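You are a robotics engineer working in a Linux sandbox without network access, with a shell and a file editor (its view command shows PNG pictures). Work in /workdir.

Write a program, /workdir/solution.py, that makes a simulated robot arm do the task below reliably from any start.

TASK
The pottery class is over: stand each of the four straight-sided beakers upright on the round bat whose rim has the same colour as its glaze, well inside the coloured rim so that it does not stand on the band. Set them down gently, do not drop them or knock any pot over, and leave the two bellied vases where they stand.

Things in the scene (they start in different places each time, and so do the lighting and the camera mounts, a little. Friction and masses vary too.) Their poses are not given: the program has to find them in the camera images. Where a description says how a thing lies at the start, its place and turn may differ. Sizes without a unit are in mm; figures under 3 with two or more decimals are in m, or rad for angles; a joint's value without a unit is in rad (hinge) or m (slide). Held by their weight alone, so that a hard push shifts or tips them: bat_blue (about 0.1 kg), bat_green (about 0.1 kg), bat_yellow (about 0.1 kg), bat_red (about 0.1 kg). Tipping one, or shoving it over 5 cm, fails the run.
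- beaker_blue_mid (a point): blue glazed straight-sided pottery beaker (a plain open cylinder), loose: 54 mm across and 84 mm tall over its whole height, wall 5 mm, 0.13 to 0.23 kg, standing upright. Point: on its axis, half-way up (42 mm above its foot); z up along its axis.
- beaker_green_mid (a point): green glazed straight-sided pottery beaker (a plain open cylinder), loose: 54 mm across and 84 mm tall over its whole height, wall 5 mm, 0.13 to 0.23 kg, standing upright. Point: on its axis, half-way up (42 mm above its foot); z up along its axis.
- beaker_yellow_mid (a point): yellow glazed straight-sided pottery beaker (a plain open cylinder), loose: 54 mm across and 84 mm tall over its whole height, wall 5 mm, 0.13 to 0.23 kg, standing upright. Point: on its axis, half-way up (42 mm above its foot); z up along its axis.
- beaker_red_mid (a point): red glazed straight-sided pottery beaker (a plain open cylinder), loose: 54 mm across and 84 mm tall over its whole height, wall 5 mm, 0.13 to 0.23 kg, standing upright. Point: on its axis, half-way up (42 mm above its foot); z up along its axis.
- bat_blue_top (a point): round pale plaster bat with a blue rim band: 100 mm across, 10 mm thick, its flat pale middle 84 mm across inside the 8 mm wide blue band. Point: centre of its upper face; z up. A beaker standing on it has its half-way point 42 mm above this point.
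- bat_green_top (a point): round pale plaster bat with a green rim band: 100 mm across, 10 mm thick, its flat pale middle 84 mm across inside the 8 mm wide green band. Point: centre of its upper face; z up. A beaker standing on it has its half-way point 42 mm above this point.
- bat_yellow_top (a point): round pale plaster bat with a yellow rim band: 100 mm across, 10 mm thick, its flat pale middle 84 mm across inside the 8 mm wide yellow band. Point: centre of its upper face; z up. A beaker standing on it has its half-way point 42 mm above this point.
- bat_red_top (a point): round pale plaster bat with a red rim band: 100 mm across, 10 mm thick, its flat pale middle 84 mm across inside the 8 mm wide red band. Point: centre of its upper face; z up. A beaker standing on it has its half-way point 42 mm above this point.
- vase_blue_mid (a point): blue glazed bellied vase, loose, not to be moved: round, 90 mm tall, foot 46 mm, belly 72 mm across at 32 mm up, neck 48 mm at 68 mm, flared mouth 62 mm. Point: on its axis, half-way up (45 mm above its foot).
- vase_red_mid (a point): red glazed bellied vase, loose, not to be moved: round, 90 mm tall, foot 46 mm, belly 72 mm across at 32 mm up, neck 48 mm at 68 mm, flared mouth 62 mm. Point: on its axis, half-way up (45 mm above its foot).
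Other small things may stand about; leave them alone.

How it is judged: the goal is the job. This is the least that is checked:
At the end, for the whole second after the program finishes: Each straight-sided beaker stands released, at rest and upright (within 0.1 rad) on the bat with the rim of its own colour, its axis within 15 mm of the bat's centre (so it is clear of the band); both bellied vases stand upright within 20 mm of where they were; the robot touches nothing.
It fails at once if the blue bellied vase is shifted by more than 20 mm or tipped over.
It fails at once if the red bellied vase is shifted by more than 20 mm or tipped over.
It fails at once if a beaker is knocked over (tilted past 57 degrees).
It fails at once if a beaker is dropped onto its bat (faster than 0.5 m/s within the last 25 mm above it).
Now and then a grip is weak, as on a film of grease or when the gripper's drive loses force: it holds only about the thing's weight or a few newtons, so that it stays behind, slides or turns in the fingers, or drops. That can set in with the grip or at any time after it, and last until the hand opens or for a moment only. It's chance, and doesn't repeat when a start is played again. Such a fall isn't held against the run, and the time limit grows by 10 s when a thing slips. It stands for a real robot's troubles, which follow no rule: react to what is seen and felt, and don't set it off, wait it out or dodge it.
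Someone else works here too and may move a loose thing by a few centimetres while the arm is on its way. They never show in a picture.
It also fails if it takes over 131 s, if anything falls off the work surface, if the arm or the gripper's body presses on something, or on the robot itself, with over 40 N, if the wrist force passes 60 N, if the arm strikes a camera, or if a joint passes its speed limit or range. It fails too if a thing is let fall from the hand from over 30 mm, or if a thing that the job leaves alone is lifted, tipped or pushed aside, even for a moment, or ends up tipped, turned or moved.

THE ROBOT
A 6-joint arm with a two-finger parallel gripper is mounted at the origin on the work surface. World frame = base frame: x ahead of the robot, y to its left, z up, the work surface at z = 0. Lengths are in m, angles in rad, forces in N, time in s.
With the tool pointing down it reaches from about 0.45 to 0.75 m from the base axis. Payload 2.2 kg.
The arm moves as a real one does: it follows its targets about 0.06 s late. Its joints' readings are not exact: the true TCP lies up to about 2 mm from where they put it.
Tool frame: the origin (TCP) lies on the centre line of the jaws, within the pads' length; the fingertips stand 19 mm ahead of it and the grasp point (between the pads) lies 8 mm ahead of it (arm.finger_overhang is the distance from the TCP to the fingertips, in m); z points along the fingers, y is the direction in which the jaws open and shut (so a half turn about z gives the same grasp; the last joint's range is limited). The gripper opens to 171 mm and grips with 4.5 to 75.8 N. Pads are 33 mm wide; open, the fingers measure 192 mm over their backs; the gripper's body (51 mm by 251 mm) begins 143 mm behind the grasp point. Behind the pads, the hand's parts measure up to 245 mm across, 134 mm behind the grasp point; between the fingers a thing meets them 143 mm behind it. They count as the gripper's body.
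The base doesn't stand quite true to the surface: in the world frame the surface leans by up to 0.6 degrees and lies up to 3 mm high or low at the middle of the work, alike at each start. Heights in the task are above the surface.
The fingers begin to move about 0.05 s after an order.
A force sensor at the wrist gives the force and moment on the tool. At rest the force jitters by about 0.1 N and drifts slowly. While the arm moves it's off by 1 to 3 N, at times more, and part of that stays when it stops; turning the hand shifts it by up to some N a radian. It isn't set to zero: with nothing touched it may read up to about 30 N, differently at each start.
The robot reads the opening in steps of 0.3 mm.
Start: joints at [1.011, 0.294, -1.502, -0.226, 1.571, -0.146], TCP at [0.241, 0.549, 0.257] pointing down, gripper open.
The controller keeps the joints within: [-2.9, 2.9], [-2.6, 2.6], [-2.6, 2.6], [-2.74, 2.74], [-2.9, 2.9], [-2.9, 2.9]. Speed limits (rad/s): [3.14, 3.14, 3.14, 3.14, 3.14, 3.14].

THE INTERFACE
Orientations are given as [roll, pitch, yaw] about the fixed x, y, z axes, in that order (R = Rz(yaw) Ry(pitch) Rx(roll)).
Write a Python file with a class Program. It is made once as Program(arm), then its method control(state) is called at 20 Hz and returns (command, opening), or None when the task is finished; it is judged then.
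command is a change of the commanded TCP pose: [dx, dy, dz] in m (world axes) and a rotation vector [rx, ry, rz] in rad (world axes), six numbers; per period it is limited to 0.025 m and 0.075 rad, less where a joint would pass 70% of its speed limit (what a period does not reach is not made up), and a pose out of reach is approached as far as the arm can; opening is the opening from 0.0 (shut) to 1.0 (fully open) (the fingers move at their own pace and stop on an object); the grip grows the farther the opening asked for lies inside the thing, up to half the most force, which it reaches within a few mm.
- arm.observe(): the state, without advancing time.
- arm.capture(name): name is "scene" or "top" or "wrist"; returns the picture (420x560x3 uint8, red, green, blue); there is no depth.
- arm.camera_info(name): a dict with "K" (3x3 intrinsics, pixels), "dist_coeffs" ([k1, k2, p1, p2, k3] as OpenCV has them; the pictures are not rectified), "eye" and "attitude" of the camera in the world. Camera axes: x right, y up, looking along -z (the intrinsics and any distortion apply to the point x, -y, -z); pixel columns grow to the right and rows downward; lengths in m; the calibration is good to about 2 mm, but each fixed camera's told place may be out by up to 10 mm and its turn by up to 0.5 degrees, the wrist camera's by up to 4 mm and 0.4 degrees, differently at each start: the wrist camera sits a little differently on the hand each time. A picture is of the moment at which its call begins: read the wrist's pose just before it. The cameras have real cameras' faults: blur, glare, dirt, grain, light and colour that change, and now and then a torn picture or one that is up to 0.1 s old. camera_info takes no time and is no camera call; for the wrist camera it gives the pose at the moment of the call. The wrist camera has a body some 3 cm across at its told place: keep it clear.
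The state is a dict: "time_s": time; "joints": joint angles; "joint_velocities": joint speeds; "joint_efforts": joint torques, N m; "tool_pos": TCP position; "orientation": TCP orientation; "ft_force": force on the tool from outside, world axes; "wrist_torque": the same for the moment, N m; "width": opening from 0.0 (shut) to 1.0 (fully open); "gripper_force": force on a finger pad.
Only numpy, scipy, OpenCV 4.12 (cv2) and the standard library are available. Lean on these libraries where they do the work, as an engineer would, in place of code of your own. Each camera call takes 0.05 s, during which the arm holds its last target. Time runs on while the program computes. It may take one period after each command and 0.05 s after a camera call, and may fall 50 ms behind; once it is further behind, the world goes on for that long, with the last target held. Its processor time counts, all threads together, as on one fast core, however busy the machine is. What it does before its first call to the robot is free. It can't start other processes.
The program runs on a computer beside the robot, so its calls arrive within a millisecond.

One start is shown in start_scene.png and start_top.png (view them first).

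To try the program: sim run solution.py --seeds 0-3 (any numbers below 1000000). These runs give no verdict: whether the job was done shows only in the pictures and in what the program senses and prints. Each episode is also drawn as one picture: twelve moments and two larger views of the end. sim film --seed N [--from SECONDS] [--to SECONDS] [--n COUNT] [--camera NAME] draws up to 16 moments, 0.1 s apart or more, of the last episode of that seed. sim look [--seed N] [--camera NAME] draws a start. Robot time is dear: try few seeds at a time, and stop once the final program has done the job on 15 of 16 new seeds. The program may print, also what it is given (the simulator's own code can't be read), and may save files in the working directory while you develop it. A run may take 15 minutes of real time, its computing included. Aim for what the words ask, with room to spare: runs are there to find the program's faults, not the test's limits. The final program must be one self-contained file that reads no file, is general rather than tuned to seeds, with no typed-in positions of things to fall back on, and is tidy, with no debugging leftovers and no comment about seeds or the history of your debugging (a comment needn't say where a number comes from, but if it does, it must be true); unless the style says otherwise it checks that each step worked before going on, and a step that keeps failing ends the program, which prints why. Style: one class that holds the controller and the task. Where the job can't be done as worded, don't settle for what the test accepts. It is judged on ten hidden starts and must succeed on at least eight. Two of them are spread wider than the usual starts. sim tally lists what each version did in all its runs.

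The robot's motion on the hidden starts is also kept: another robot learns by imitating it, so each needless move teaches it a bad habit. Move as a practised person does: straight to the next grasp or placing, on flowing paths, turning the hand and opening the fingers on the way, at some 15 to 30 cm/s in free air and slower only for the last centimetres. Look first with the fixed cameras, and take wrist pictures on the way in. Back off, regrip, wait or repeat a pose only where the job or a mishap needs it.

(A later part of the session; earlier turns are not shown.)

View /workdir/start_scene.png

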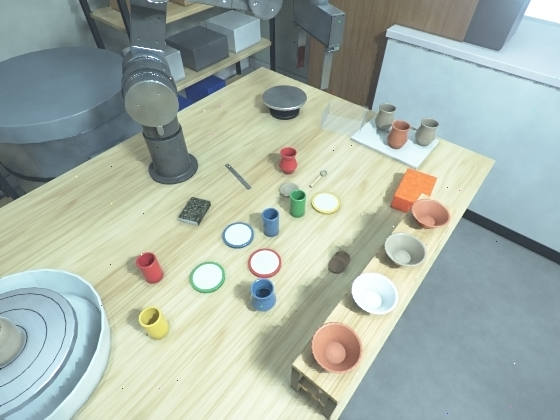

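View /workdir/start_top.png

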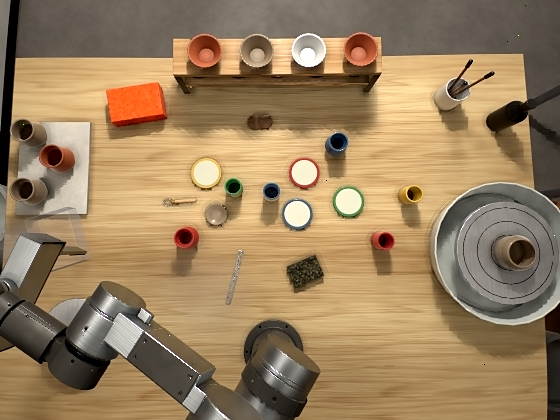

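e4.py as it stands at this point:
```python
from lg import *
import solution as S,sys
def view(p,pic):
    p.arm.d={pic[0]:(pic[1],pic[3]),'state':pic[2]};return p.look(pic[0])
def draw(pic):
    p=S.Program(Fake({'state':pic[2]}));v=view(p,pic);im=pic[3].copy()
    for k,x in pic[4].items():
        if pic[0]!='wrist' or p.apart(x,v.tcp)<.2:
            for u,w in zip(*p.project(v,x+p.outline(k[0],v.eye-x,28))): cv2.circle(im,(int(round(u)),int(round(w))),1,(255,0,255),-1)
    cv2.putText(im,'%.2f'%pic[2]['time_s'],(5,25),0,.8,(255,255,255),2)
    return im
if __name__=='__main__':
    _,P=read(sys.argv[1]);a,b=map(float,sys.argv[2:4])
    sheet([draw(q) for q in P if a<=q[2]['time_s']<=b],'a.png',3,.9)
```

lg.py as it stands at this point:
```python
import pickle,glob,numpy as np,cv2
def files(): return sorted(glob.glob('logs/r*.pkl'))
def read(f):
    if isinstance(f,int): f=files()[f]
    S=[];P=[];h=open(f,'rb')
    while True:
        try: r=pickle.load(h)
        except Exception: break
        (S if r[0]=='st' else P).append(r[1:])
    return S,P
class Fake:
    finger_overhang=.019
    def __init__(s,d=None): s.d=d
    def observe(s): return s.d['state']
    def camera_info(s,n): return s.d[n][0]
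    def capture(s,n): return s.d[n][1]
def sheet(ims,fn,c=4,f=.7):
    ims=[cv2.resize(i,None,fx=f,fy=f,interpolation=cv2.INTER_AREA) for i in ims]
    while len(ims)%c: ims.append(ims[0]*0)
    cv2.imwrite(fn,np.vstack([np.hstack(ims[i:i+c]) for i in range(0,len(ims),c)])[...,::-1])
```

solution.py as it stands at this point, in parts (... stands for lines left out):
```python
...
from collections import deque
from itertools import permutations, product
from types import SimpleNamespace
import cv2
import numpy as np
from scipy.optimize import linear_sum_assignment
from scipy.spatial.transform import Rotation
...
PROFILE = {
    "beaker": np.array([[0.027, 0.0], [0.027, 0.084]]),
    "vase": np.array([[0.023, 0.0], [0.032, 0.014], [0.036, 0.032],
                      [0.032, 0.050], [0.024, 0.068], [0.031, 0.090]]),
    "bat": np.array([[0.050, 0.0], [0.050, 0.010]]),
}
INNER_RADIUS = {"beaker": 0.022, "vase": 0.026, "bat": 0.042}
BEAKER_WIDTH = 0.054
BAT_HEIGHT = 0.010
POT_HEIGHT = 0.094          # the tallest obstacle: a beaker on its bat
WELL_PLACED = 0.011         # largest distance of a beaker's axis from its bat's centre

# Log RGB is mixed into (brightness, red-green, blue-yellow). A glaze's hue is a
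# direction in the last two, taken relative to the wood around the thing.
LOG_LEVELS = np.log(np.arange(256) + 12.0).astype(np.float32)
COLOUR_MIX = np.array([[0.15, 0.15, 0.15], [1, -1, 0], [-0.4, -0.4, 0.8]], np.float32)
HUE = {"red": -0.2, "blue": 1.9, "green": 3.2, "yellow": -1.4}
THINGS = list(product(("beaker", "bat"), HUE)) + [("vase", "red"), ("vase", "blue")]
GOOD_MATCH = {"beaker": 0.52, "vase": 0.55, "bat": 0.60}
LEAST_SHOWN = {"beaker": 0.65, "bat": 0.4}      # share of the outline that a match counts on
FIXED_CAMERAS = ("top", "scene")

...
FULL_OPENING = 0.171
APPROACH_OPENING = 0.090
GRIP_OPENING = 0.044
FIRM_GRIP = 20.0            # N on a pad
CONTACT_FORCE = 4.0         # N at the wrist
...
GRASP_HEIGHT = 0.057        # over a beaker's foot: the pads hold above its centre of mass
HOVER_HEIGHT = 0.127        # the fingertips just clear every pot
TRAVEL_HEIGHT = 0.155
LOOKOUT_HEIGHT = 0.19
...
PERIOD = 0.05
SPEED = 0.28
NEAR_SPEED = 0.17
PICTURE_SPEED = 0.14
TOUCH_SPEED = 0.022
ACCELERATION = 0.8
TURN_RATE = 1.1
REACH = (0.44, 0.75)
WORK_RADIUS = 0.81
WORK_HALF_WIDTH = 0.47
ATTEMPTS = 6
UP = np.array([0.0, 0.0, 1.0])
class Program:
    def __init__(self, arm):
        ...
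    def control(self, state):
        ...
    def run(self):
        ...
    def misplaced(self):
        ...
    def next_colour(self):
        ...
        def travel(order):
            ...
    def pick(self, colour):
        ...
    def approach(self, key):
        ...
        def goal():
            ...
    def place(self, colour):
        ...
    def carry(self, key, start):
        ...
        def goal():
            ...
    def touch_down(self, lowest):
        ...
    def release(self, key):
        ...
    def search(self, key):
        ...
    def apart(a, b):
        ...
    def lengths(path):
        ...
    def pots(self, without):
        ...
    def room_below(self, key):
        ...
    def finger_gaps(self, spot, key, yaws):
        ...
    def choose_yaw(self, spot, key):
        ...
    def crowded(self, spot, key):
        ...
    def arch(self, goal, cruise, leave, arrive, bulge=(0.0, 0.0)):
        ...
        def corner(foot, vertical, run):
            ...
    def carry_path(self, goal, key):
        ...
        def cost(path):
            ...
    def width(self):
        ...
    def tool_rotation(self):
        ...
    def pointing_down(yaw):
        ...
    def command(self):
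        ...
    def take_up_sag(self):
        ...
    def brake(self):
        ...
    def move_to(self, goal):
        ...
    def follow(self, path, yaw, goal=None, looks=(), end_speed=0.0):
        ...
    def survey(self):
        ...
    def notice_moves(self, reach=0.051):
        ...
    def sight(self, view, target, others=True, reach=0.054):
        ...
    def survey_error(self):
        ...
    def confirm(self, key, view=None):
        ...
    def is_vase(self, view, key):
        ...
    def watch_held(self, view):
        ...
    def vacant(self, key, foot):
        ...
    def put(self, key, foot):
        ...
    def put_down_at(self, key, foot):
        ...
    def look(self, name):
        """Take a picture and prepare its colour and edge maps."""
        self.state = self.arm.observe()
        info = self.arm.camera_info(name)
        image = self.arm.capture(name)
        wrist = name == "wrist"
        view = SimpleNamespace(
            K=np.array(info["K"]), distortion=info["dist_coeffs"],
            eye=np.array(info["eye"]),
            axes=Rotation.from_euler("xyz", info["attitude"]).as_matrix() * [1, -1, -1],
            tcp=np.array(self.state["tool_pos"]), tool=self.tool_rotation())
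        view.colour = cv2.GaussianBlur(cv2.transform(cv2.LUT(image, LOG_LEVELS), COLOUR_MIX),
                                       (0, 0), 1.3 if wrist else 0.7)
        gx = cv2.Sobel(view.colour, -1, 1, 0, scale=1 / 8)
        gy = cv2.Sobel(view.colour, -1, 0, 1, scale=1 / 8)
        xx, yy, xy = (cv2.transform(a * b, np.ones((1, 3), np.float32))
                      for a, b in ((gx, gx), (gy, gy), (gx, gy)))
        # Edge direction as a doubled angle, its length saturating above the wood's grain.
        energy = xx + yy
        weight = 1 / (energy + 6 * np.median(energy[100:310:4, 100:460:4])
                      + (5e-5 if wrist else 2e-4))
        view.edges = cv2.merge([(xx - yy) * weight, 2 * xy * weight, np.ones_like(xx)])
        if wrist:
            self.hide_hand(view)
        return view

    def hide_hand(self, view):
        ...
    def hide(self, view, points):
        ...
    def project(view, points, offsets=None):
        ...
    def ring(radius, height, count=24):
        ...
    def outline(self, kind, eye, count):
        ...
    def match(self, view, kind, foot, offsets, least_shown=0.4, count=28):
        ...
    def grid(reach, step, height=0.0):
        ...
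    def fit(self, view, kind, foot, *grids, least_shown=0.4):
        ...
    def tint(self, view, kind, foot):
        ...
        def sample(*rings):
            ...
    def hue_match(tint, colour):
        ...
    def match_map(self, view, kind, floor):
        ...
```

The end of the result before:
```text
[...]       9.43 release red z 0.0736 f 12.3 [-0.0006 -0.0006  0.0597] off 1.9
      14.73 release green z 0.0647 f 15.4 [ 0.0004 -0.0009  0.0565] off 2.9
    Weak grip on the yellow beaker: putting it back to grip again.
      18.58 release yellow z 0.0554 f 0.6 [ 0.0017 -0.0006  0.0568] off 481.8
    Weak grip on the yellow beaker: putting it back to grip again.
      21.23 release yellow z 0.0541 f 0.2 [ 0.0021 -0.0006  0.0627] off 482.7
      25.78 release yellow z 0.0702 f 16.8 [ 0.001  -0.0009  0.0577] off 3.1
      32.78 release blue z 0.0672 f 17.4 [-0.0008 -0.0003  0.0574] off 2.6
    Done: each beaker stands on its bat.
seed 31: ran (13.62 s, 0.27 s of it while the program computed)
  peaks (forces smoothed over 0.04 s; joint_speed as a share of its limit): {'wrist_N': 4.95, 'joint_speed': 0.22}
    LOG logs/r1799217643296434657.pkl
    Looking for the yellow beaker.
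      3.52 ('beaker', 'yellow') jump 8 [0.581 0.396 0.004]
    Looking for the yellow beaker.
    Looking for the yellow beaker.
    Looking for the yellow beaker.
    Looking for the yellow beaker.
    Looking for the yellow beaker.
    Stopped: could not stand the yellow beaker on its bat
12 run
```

```bash
cd /workdir; python3 e4.py logs/r1799217643296434657.pkl 0 4.7; cp a.png c.png; python3 e4.py logs/r1799217625332489492.pkl 17.3 22.3; python3 -c "
from lg import *
np.set_printoptions(precision=4,suppress=True,linewidth=200)
for f,a,b in(('logs/r1799217464844823703.pkl',23,24.6),('logs/r1799217625332489492.pkl',17.9,21.4),('logs/r1799217464688447503.pkl',15.3,16.5)):
  S,P=read(f)
  for s in S:
    st=s[0]
    if a<st['time_s']<b: print('%.2f'%st['time_s'],st['tool_pos'],'%.4f'%s[1][2],st['ft_force'][2].round(1),'%.4f %.1f'%(st['width']*.171,st['gripper_force']),s[6][2].round(4))
  print()
"
```

View /workdir/c.png

View /workdir/a.png

```text
23.05 [0.6215 0.0408 0.0582] 0.0570 -1.1 0.0764 0.0 0.0565
23.10 [0.6214 0.0407 0.0582] 0.0570 -1.1 0.0700 0.0 0.0565
23.15 [0.6213 0.0407 0.0581] 0.0570 -1.1 0.0639 0.0 0.0565
23.20 [0.6212 0.0406 0.0579] 0.0570 -1.2 0.0576 0.0 0.0565
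23.25 [0.6211 0.0406 0.0579] 0.0596 -1.4 0.0535 37.9 0.0579
23.35 [0.6211 0.0406 0.0579] 0.0620 -0.3 0.0535 37.9 0.0579
23.40 [0.6203 0.0405 0.0579] 0.0669 -1.1 0.0535 37.9 0.0579
23.45 [0.6184 0.0405 0.0584] 0.0739 -2.6 0.0524 21.3 0.0579
23.50 [0.6165 0.0406 0.0611] 0.0728 -4.8 0.0524 6.5 0.0579
23.55 [0.6174 0.0405 0.0682] 0.0717 -3.4 0.0524 5.4 0.0579
23.60 [0.6231 0.0404 0.0761] 0.0727 5.2 0.0524 5.3 0.0579
23.65 [0.6244 0.0401 0.0766] 0.0727 2.8 0.0524 5.3 0.0579
23.70 [0.621  0.0402 0.0726] 0.0727 -3.2 0.0524 5.3 0.0579
23.75 [0.6197 0.0405 0.0711] 0.0727 -2.6 0.0553 0.0 0.0579
23.80 [0.62   0.0403 0.0712] 0.0727 -1.1 0.0602 0.0 0.0579
23.85 [0.62   0.0401 0.0711] 0.0708 -0.9 0.0662 0.0 0.0579
23.95 [0.62   0.0404 0.071 ] 0.0688 -1.1 0.0787 0.0 0.0579
24.00 [0.621  0.0401 0.071 ] 0.0642 0.1 0.0848 0.0 0.0579
24.05 [0.6207 0.0402 0.069 ] 0.0603 0.4 0.0882 0.0 0.0579
24.10 [0.6196 0.0403 0.0651] 0.0584 0.9 0.0894 0.0 0.0579
24.15 [0.6167 0.0403 0.0591] 0.0570 -0.2 0.0897 0.0 0.0579
24.20 [0.6134 0.0404 0.0538] 0.0570 -3.4 0.0900 0.0 0.0579
24.25 [0.6126 0.0405 0.0519] 0.0570 -3.0 0.0900 0.0 0.0579
24.40 [0.6152 0.0403 0.0547] 0.0570 -1.3 0.0764 0.0 0.0579
24.45 [0.6154 0.0403 0.055 ] 0.0570 -1.6 0.0700 0.0 0.0579
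24.50 [0.6155 0.0403 0.0553] 0.0570 -1.2 0.0639 0.0 0.0579
24.55 [0.6155 0.0403 0.0554] 0.0570 -1.2 0.0576 0.0 0.0579

17.98 [ 0.4668 -0.4769  0.0567] 0.0609 8.5 0.0535 37.9 0.0568
18.03 [ 0.4662 -0.4763  0.0568] 0.0658 6.8 0.0535 37.9 0.0568
18.08 [ 0.4652 -0.4754  0.0578] 0.0647 5.3 0.0524 16.0 0.0568
18.13 [ 0.465  -0.4752  0.0614] 0.0636 5.6 0.0524 4.9 0.0568
18.18 [ 0.4676 -0.4782  0.067 ] 0.0625 11.2 0.0524 4.2 0.0568
18.23 [ 0.4685 -0.4796  0.068 ] 0.0614 11.4 0.0524 4.1 0.0568
18.28 [ 0.4677 -0.4787  0.0653] 0.0603 7.0 0.0524 4.1 0.0568
18.33 [ 0.4671 -0.4777  0.0626] 0.0592 8.6 0.0524 4.1 0.0568
18.38 [ 0.4669 -0.4772  0.0605] 0.0581 8.4 0.0524 4.1 0.0568
18.43 [ 0.4667 -0.4771  0.0589] 0.0570 8.8 0.0524 4.1 0.0568
18.48 [ 0.4666 -0.4771  0.0576] 0.0559 9.1 0.0524 4.1 0.0568
18.53 [ 0.4667 -0.4771  0.0565] 0.0548 9.4 0.0524 4.1 0.0568
18.58 [ 0.4667 -0.477   0.0554] 0.0548 9.2 0.0524 4.1 0.0568
18.63 [ 0.4666 -0.477   0.0543] 0.0548 10.0 0.0524 4.1 0.0568
18.68 [ 0.4661 -0.4765  0.0532] 0.0548 8.3 0.0553 0.0 0.0568
18.73 [ 0.4659 -0.4764  0.0531] 0.0548 8.5 0.0602 0.0 0.0568
18.78 [ 0.4663 -0.4768  0.0537] 0.0548 9.0 0.0662 0.0 0.0568
18.88 [ 0.466  -0.4765  0.0532] 0.0548 8.1 0.0787 0.0 0.0568
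19.03 [ 0.4662 -0.4767  0.0535] 0.0548 8.4 0.0703 0.0 0.0568
19.08 [ 0.466  -0.4765  0.0532] 0.0548 8.0 0.0642 0.0 0.0568
19.13 [ 0.4661 -0.4766  0.0533] 0.0548 8.3 0.0579 0.0 0.0568
19.18 [ 0.4664 -0.4767  0.0536] 0.0554 7.8 0.0524 38.0 0.0537
19.28 [ 0.4662 -0.4766  0.0536] 0.0578 6.9 0.0524 37.9 0.0537
19.33 [ 0.4656 -0.4758  0.0539] 0.0626 5.6 0.0524 37.9 0.0537
19.38 [ 0.4651 -0.475   0.0555] 0.0697 5.7 0.0524 37.9 0.0537
19.43 [ 0.4645 -0.4744  0.0592] 0.0779 4.3 0.0524 37.9 0.0537
19.48 [ 0.4645 -0.4744  0.0662] 0.0851 5.4 0.0524 37.9 0.0537
19.53 [ 0.4653 -0.4754  0.076 ] 0.0922 7.2 0.0524 37.9 0.0537
19.58 [ 0.4666 -0.4769  0.0863] 0.0889 8.8 0.0524 37.9 0.0627
19.68 [ 0.4693 -0.4802  0.1002] 0.0856 12.2 0.0524 37.9 0.0627
19.73 [ 0.4695 -0.4807  0.098 ] 0.0845 10.5 0.0524 37.9 0.0627
19.78 [ 0.4674 -0.4783  0.0898] 0.0834 7.2 0.0524 37.9 0.0627
19.83 [ 0.4646 -0.4746  0.0814] 0.0823 2.0 0.0524 37.9 0.0627
19.88 [ 0.4638 -0.473   0.0777] 0.0812 3.4 0.0524 37.9 0.0627
19.93 [ 0.4648 -0.4744  0.0784] 0.0801 6.0 0.0524 37.9 0.0627
19.98 [ 0.4659 -0.4764  0.0801] 0.0790 8.9 0.0524 37.9 0.0627
20.03 [ 0.4665 -0.477   0.0804] 0.0779 8.3 0.0524 37.9 0.0627
20.08 [ 0.4666 -0.4768  0.0795] 0.0768 8.0 0.0524 37.9 0.0627
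20.13 [ 0.4666 -0.4769  0.0784] 0.0757 7.5 0.0524 37.9 0.0627
20.18 [ 0.4666 -0.4773  0.0776] 0.0746 8.0 0.0524 37.9 0.0627
20.23 [ 0.4667 -0.4772  0.0765] 0.0735 8.0 0.0524 37.9 0.0627
20.28 [ 0.4667 -0.4769  0.0752] 0.0724 7.3 0.0524 37.9 0.0627
20.33 [ 0.4665 -0.4769  0.0739] 0.0713 7.1 0.0524 37.9 0.0627
20.38 [ 0.4664 -0.4769  0.0728] 0.0702 7.2 0.0524 37.9 0.0627
20.43 [ 0.4665 -0.4768  0.0717] 0.0691 6.6 0.0524 37.9 0.0627
20.48 [ 0.4665 -0.4768  0.0706] 0.0680 6.8 0.0524 37.9 0.0627
20.53 [ 0.4665 -0.4769  0.0695] 0.0669 7.3 0.0524 37.9 0.0627
20.58 [ 0.4665 -0.4769  0.0684] 0.0658 6.9 0.0524 37.9 0.0627
20.63 [ 0.4665 -0.4768  0.0673] 0.0647 6.5 0.0524 37.9 0.0627
20.68 [ 0.4665 -0.4768  0.0662] 0.0636 6.7 0.0524 37.9 0.0627
20.73 [ 0.4665 -0.4768  0.0651] 0.0625 6.4 0.0524 37.9 0.0627
20.78 [ 0.4666 -0.4768  0.064 ] 0.0614 7.1 0.0524 37.9 0.0627
20.83 [ 0.4666 -0.4768  0.0629] 0.0603 6.5 0.0524 37.9 0.0627
20.88 [ 0.4666 -0.4768  0.0618] 0.0592 6.8 0.0524 37.9 0.0627
20.93 [ 0.4666 -0.4768  0.0607] 0.0581 6.8 0.0524 37.9 0.0627
20.98 [ 0.4665 -0.4768  0.0595] 0.0570 7.0 0.0524 37.9 0.0627
21.03 [ 0.4665 -0.4768  0.0585] 0.0559 7.1 0.0524 37.9 0.0627
21.08 [ 0.4666 -0.4768  0.0574] 0.0548 6.8 0.0524 37.9 0.0627
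21.13 [ 0.4666 -0.4768  0.0563] 0.0537 7.5 0.0524 37.9 0.0627
21.18 [ 0.4666 -0.4768  0.0552] 0.0526 6.9 0.0524 37.9 0.0627
21.23 [ 0.4666 -0.4768  0.0541] 0.0526 7.2 0.0524 37.9 0.0627
21.28 [ 0.4669 -0.4771  0.0537] 0.0526 8.6 0.0524 37.9 0.0627
21.33 [ 0.4668 -0.4771  0.0533] 0.0526 9.2 0.0550 0.0 0.0627
21.38 [ 0.4666 -0.4769  0.053 ] 0.0526 8.1 0.0602 0.0 0.0627

15.32 [0.5863 0.0604 0.0589] 0.0728 -4.4 0.0541 37.9 0.0567
15.38 [0.5857 0.0604 0.0628] 0.0717 -4.3 0.0527 19.4 0.0567
15.43 [0.5863 0.0604 0.0697] 0.0706 -4.6 0.0524 37.9 0.0567
15.47 [0.5915 0.0607 0.0768] 0.0716 3.9 0.0524 37.9 0.0567
15.53 [0.5925 0.0602 0.0767] 0.0705 1.8 0.0524 37.9 0.0567
15.57 [0.5886 0.06   0.0723] 0.0694 -5.2 0.0524 37.9 0.0567
15.62 [0.5875 0.0608 0.0702] 0.0683 -2.7 0.0524 37.9 0.0567
15.68 [0.5878 0.0605 0.069 ] 0.0672 -1.4 0.0524 37.9 0.0567
15.72 [0.5878 0.0601 0.0675] 0.0661 -1.3 0.0524 37.9 0.0567
15.78 [0.5876 0.0606 0.0662] 0.0650 -2.1 0.0524 37.9 0.0567
15.82 [0.5876 0.0606 0.0651] 0.0639 -1.5 0.0524 37.9 0.0567
15.88 [0.5877 0.0602 0.064 ] 0.0628 -1.6 0.0524 37.9 0.0567
15.93 [0.5877 0.0605 0.063 ] 0.0617 -2.2 0.0524 37.9 0.0567
15.97 [0.5878 0.0606 0.062 ] 0.0606 -2.6 0.0524 37.9 0.0567
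16.02 [0.5878 0.0603 0.0609] 0.0595 -2.0 0.0524 37.9 0.0567
16.07 [0.5878 0.0604 0.0598] 0.0584 -2.0 0.0524 37.9 0.0567
16.12 [0.5878 0.0606 0.0587] 0.0573 -2.6 0.0524 37.9 0.0567
16.18 [0.5885 0.0604 0.0584] 0.0562 0.0 0.0524 37.9 0.0567
16.23 [0.5894 0.0604 0.0583] 0.0572 6.5 0.0524 37.9 0.0567
16.27 [0.5902 0.0604 0.0583] 0.0572 11.9 0.0524 37.9 0.0567
16.32 [0.5902 0.0604 0.0583] 0.0572 6.6 0.0524 37.9 0.0567
16.38 [0.5893 0.0604 0.0576] 0.0572 0.2 0.0550 0.0 0.0567
16.43 [0.5878 0.0605 0.0561] 0.0572 -2.6 0.0602 0.0 0.0567
16.48 [0.5877 0.0604 0.0562] 0.0572 -0.7 0.0660 0.0 0.0567
```

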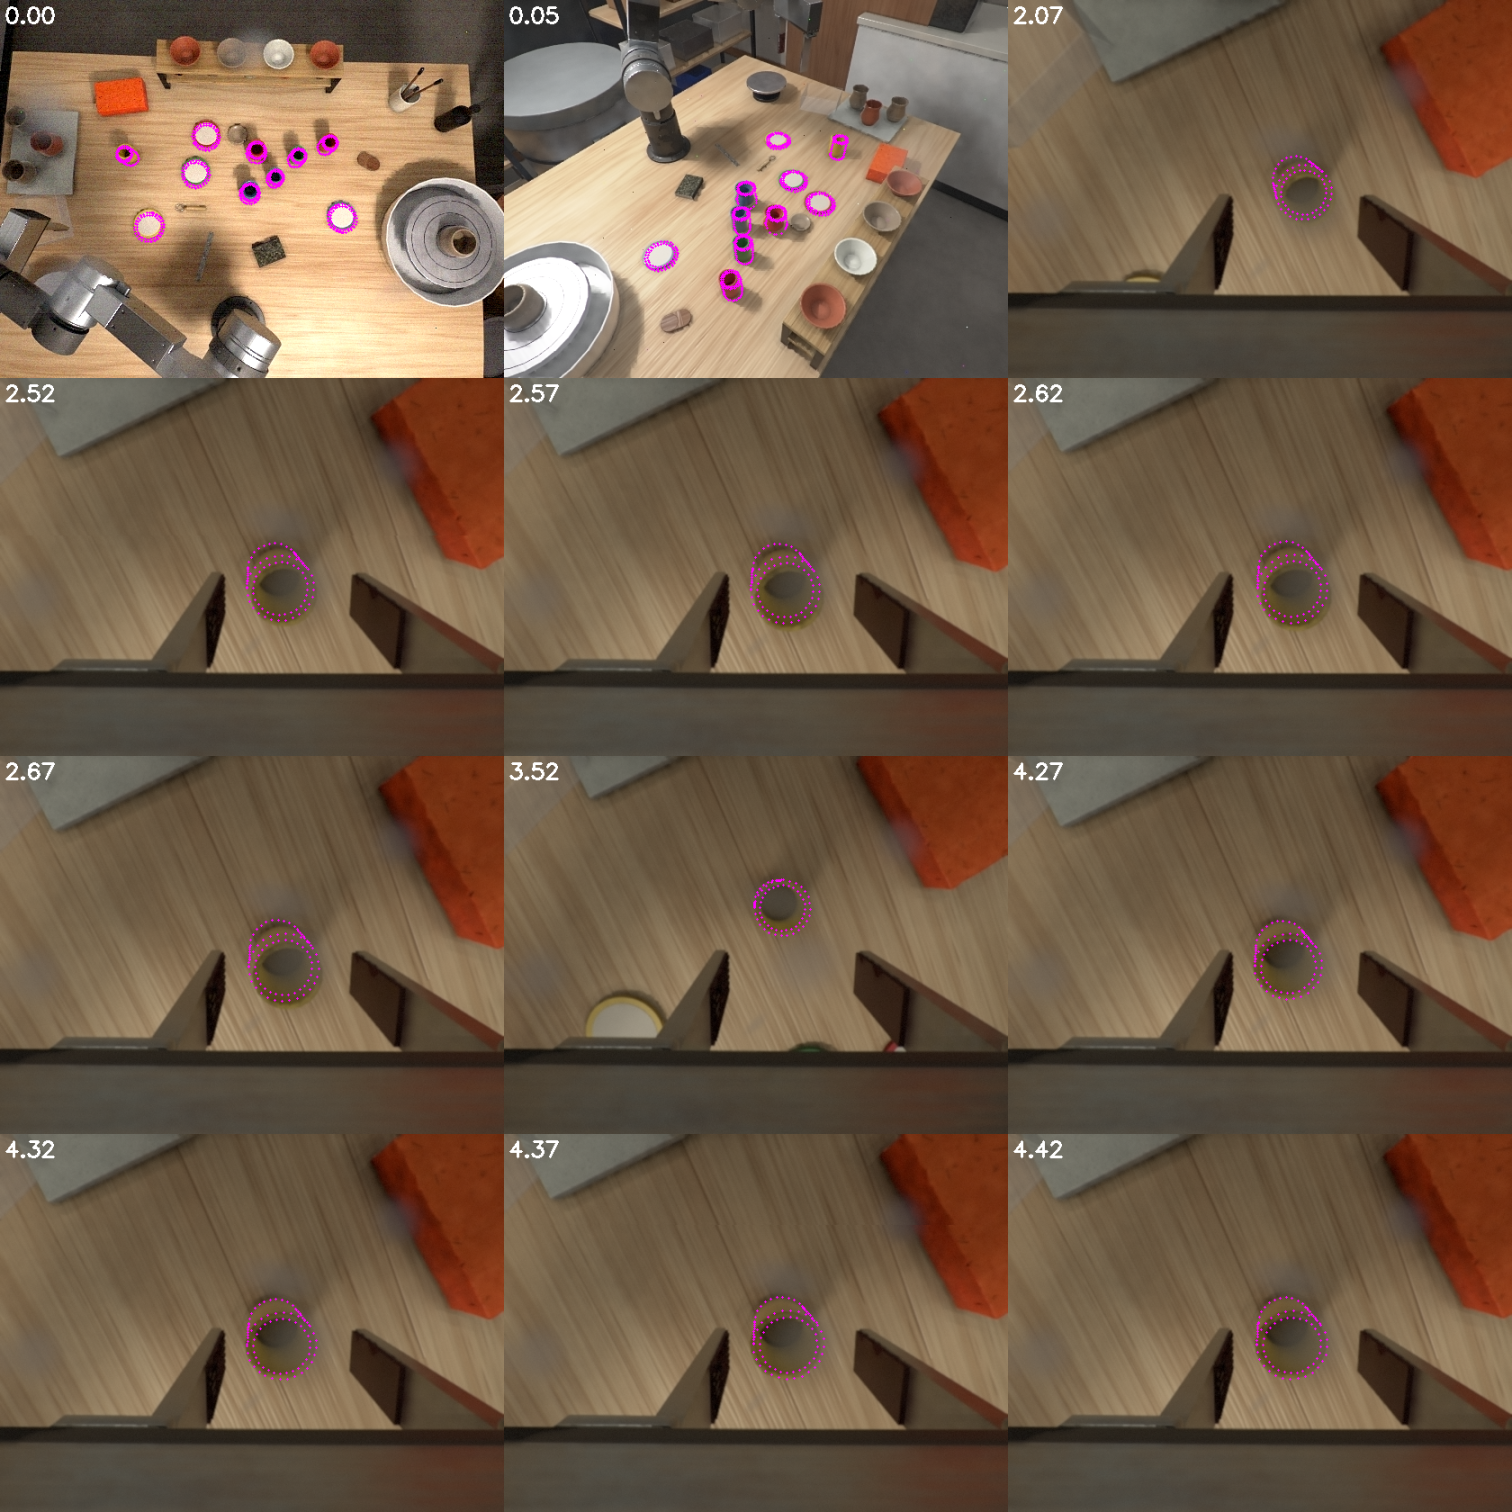

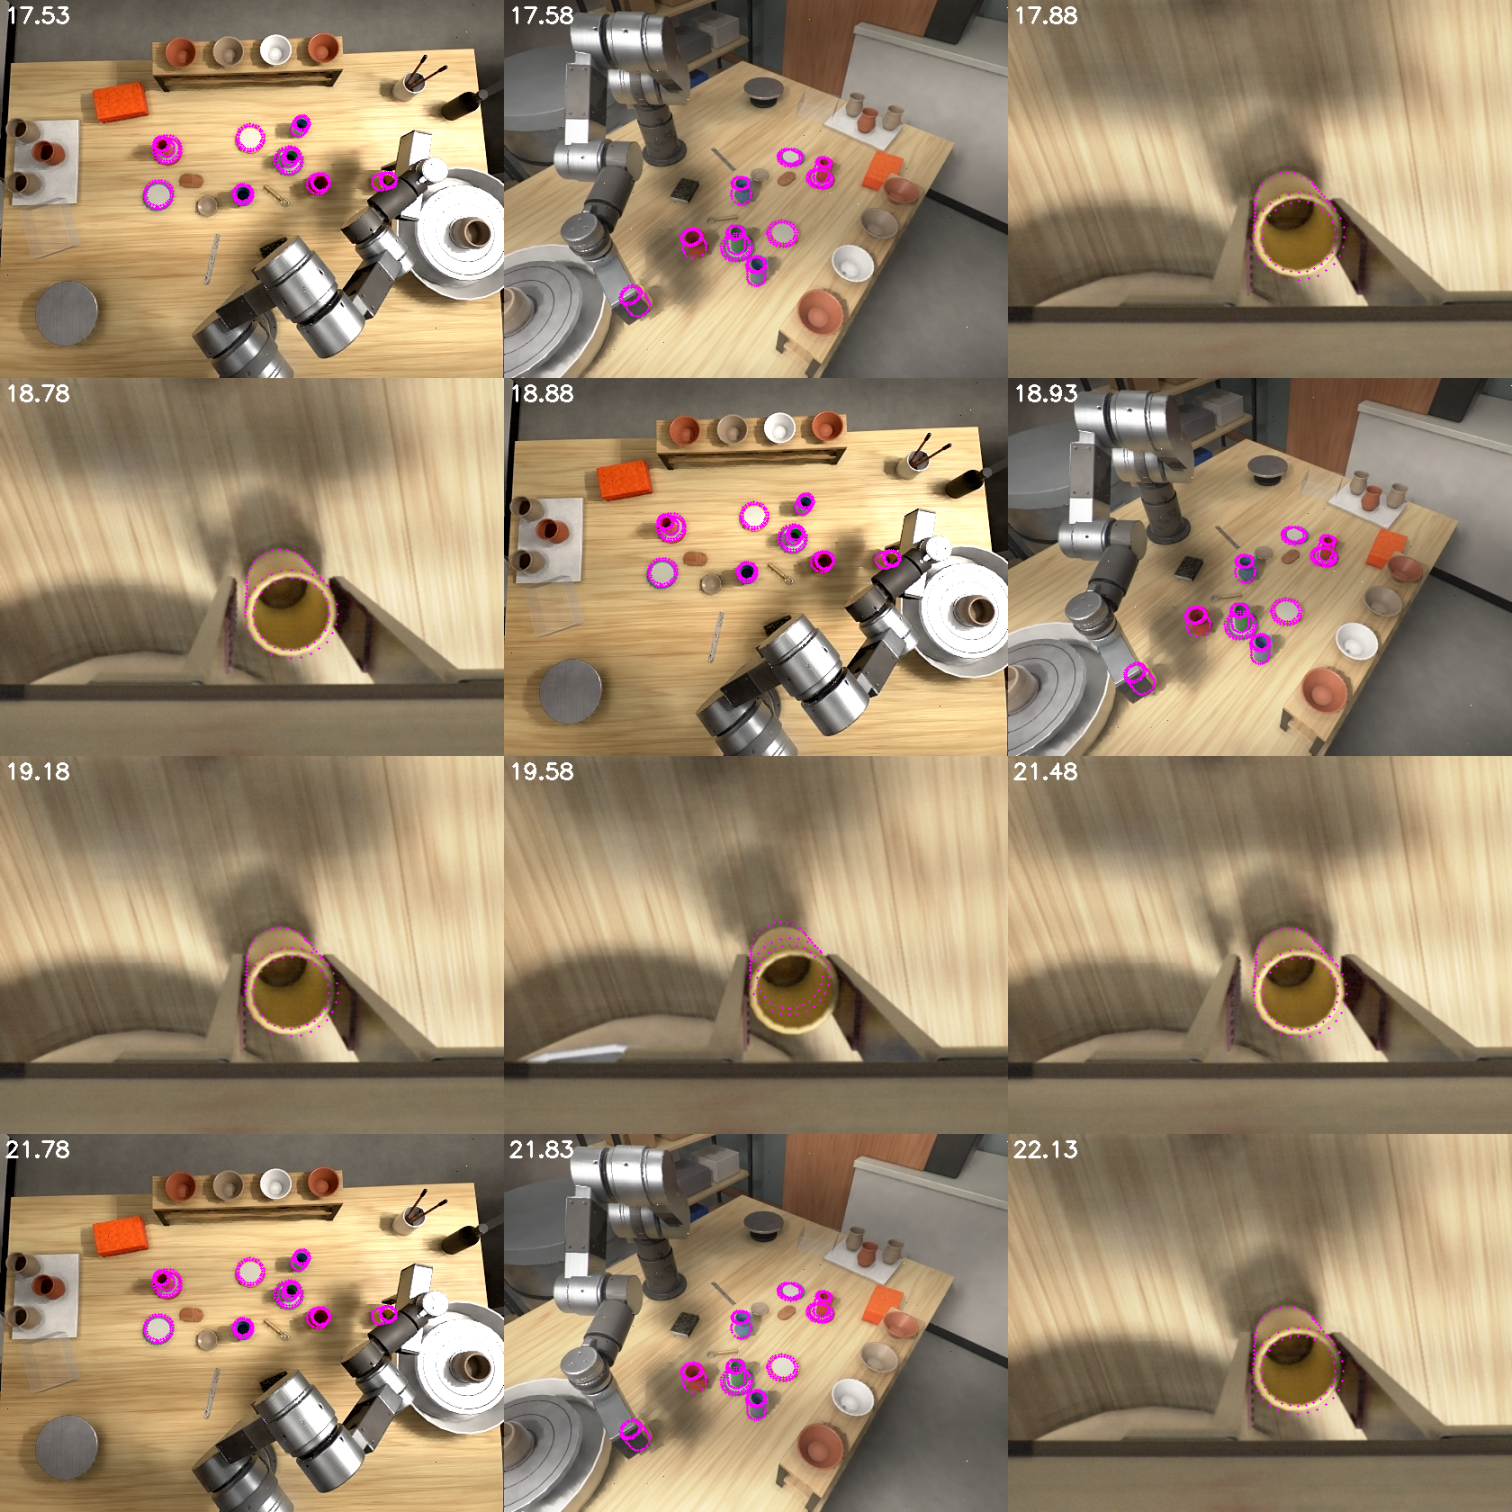

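```bash
cd /workdir; cat > e6.py <<'E'
from lg import *
import types,itertools,multiprocessing as mp
np.set_printoptions(precision=2,suppress=True,linewidth=200)
src=open('solution.py').read()
data=[]
for f in files()[7:]:
    St,P=read(f)
    for pic in P[2:]:
        if pic[0]!='wrist': continue
        tcp=pic[2]['tool_pos'];w=pic[2]['width']*.171
        for k,x in pic[4].items():
            d=np.hypot(*(x-tcp)[:2])
            if k[0]=='beaker' and d<.03 and w>.06 or k[0]=='bat' and d<.025 and w<.06 and tcp[2]<.13: data.append((pic,k,x,f))
def run(a):
    blur,fl,c,lum=a
    S=types.ModuleType('S');exec(src.replace('1.3 if wrist','%g if wrist'%blur).replace('energy + 6 *','energy + %g *'%fl).replace('5e-5 if','%g if'%c).replace('0.15, 0.15, 0.15','%g,%g,%g'%(lum,lum,lum)),S.__dict__)
    o={'beaker':[],'bat':[]}
    for pic,k,x,f in data:
        p=S.Program(Fake({pic[0]:(pic[1],pic[3]),'state':pic[2]}));v=p.look('wrist')
        if k[0]=='bat':
            ft=v.tcp+v.tool@pic[5];p.hide(v,ft+np.vstack([p.ring(.03,0),p.ring(.03,.084)]))
        ls=S.LEAST_SHOWN[k[0]]
        x,t=p.fit(v,k[0],x,p.grid(.009,.003),p.grid(.004,.001,.006),least_shown=ls)
        g=p.grid(.06,.003);g=g[np.linalg.norm(g,axis=1)>.016]
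        o[k[0]].append((t,p.fit(v,k[0],x,g,p.grid(.002,.001,.006),least_shown=ls)[1]))
    return a,[(np.percentile(z[:,0],[0,3,10,50]),np.percentile(z[:,1],[50,97,100]),np.percentile(z[:,0]-z[:,1],[0,5])) for z in map(np.array,o.values())]
print(len(data))
with mp.Pool(4) as P:
    for a,r in P.imap(run,[(1.3,6,5e-5,.15),(1.3,3,1e-5,.15),(1.3,2,5e-6,.15),(1.3,3,1e-5,.07),(1.3,2,5e-6,.04),(1.3,3,1e-5,.3),(1.0,3,1e-5,.1),(1.7,3,5e-6,.1)]): print(a,*r[0],'|',*r[1])
E
OMP_NUM_THREADS=1 OPENBLAS_NUM_THREADS=1 python3 e6.py
```

```text
395
(1.3, 6, 5e-05, 0.15) [0.48 0.5  0.64 0.8 ] [0.36 0.55 0.7 ] [0.07 0.24] | [0.04 0.05 0.83 0.94] [0.41 0.5  0.59] [-0.11 -0.07]
(1.3, 3, 1e-05, 0.15) [0.57 0.59 0.73 0.86] [0.41 0.61 0.77] [0.08 0.25] | [0.06 0.08 0.9  0.97] [0.46 0.56 0.66] [-0.14 -0.07]
(1.3, 2, 5e-06, 0.15) [0.6  0.63 0.77 0.88] [0.43 0.64 0.79] [0.09 0.24] | [0.07 0.1  0.92 0.98] [0.49 0.59 0.69] [-0.13 -0.06]
(1.3, 3, 1e-05, 0.07) [0.52 0.57 0.72 0.86] [0.42 0.61 0.79] [0.08 0.24] | [0.04 0.07 0.91 0.98] [0.48 0.57 0.67] [-0.12 -0.07]
(1.3, 2, 5e-06, 0.04) [0.53 0.58 0.73 0.88] [0.43 0.63 0.81] [0.09 0.22] | [0.06 0.09 0.93 0.99] [0.51 0.64 0.7 ] [-0.16 -0.07]
(1.3, 3, 1e-05, 0.3) [0.58 0.59 0.7  0.83] [0.4  0.58 0.74] [0.04 0.24] | [0.06 0.08 0.83 0.94] [0.43 0.53 0.63] [-0.18 -0.07]
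(1.0, 3, 1e-05, 0.1) [0.54 0.57 0.72 0.86] [0.4  0.59 0.79] [0.08 0.25] | [0.05 0.07 0.91 0.98] [0.45 0.56 0.65] [-0.13 -0.06]
(1.7, 3, 5e-06, 0.1) [0.56 0.59 0.73 0.87] [0.43 0.63 0.78] [0.08 0.23] | [0.06 0.07 0.91 0.98] [0.5  0.61 0.69] [-0.18 -0.11]
```

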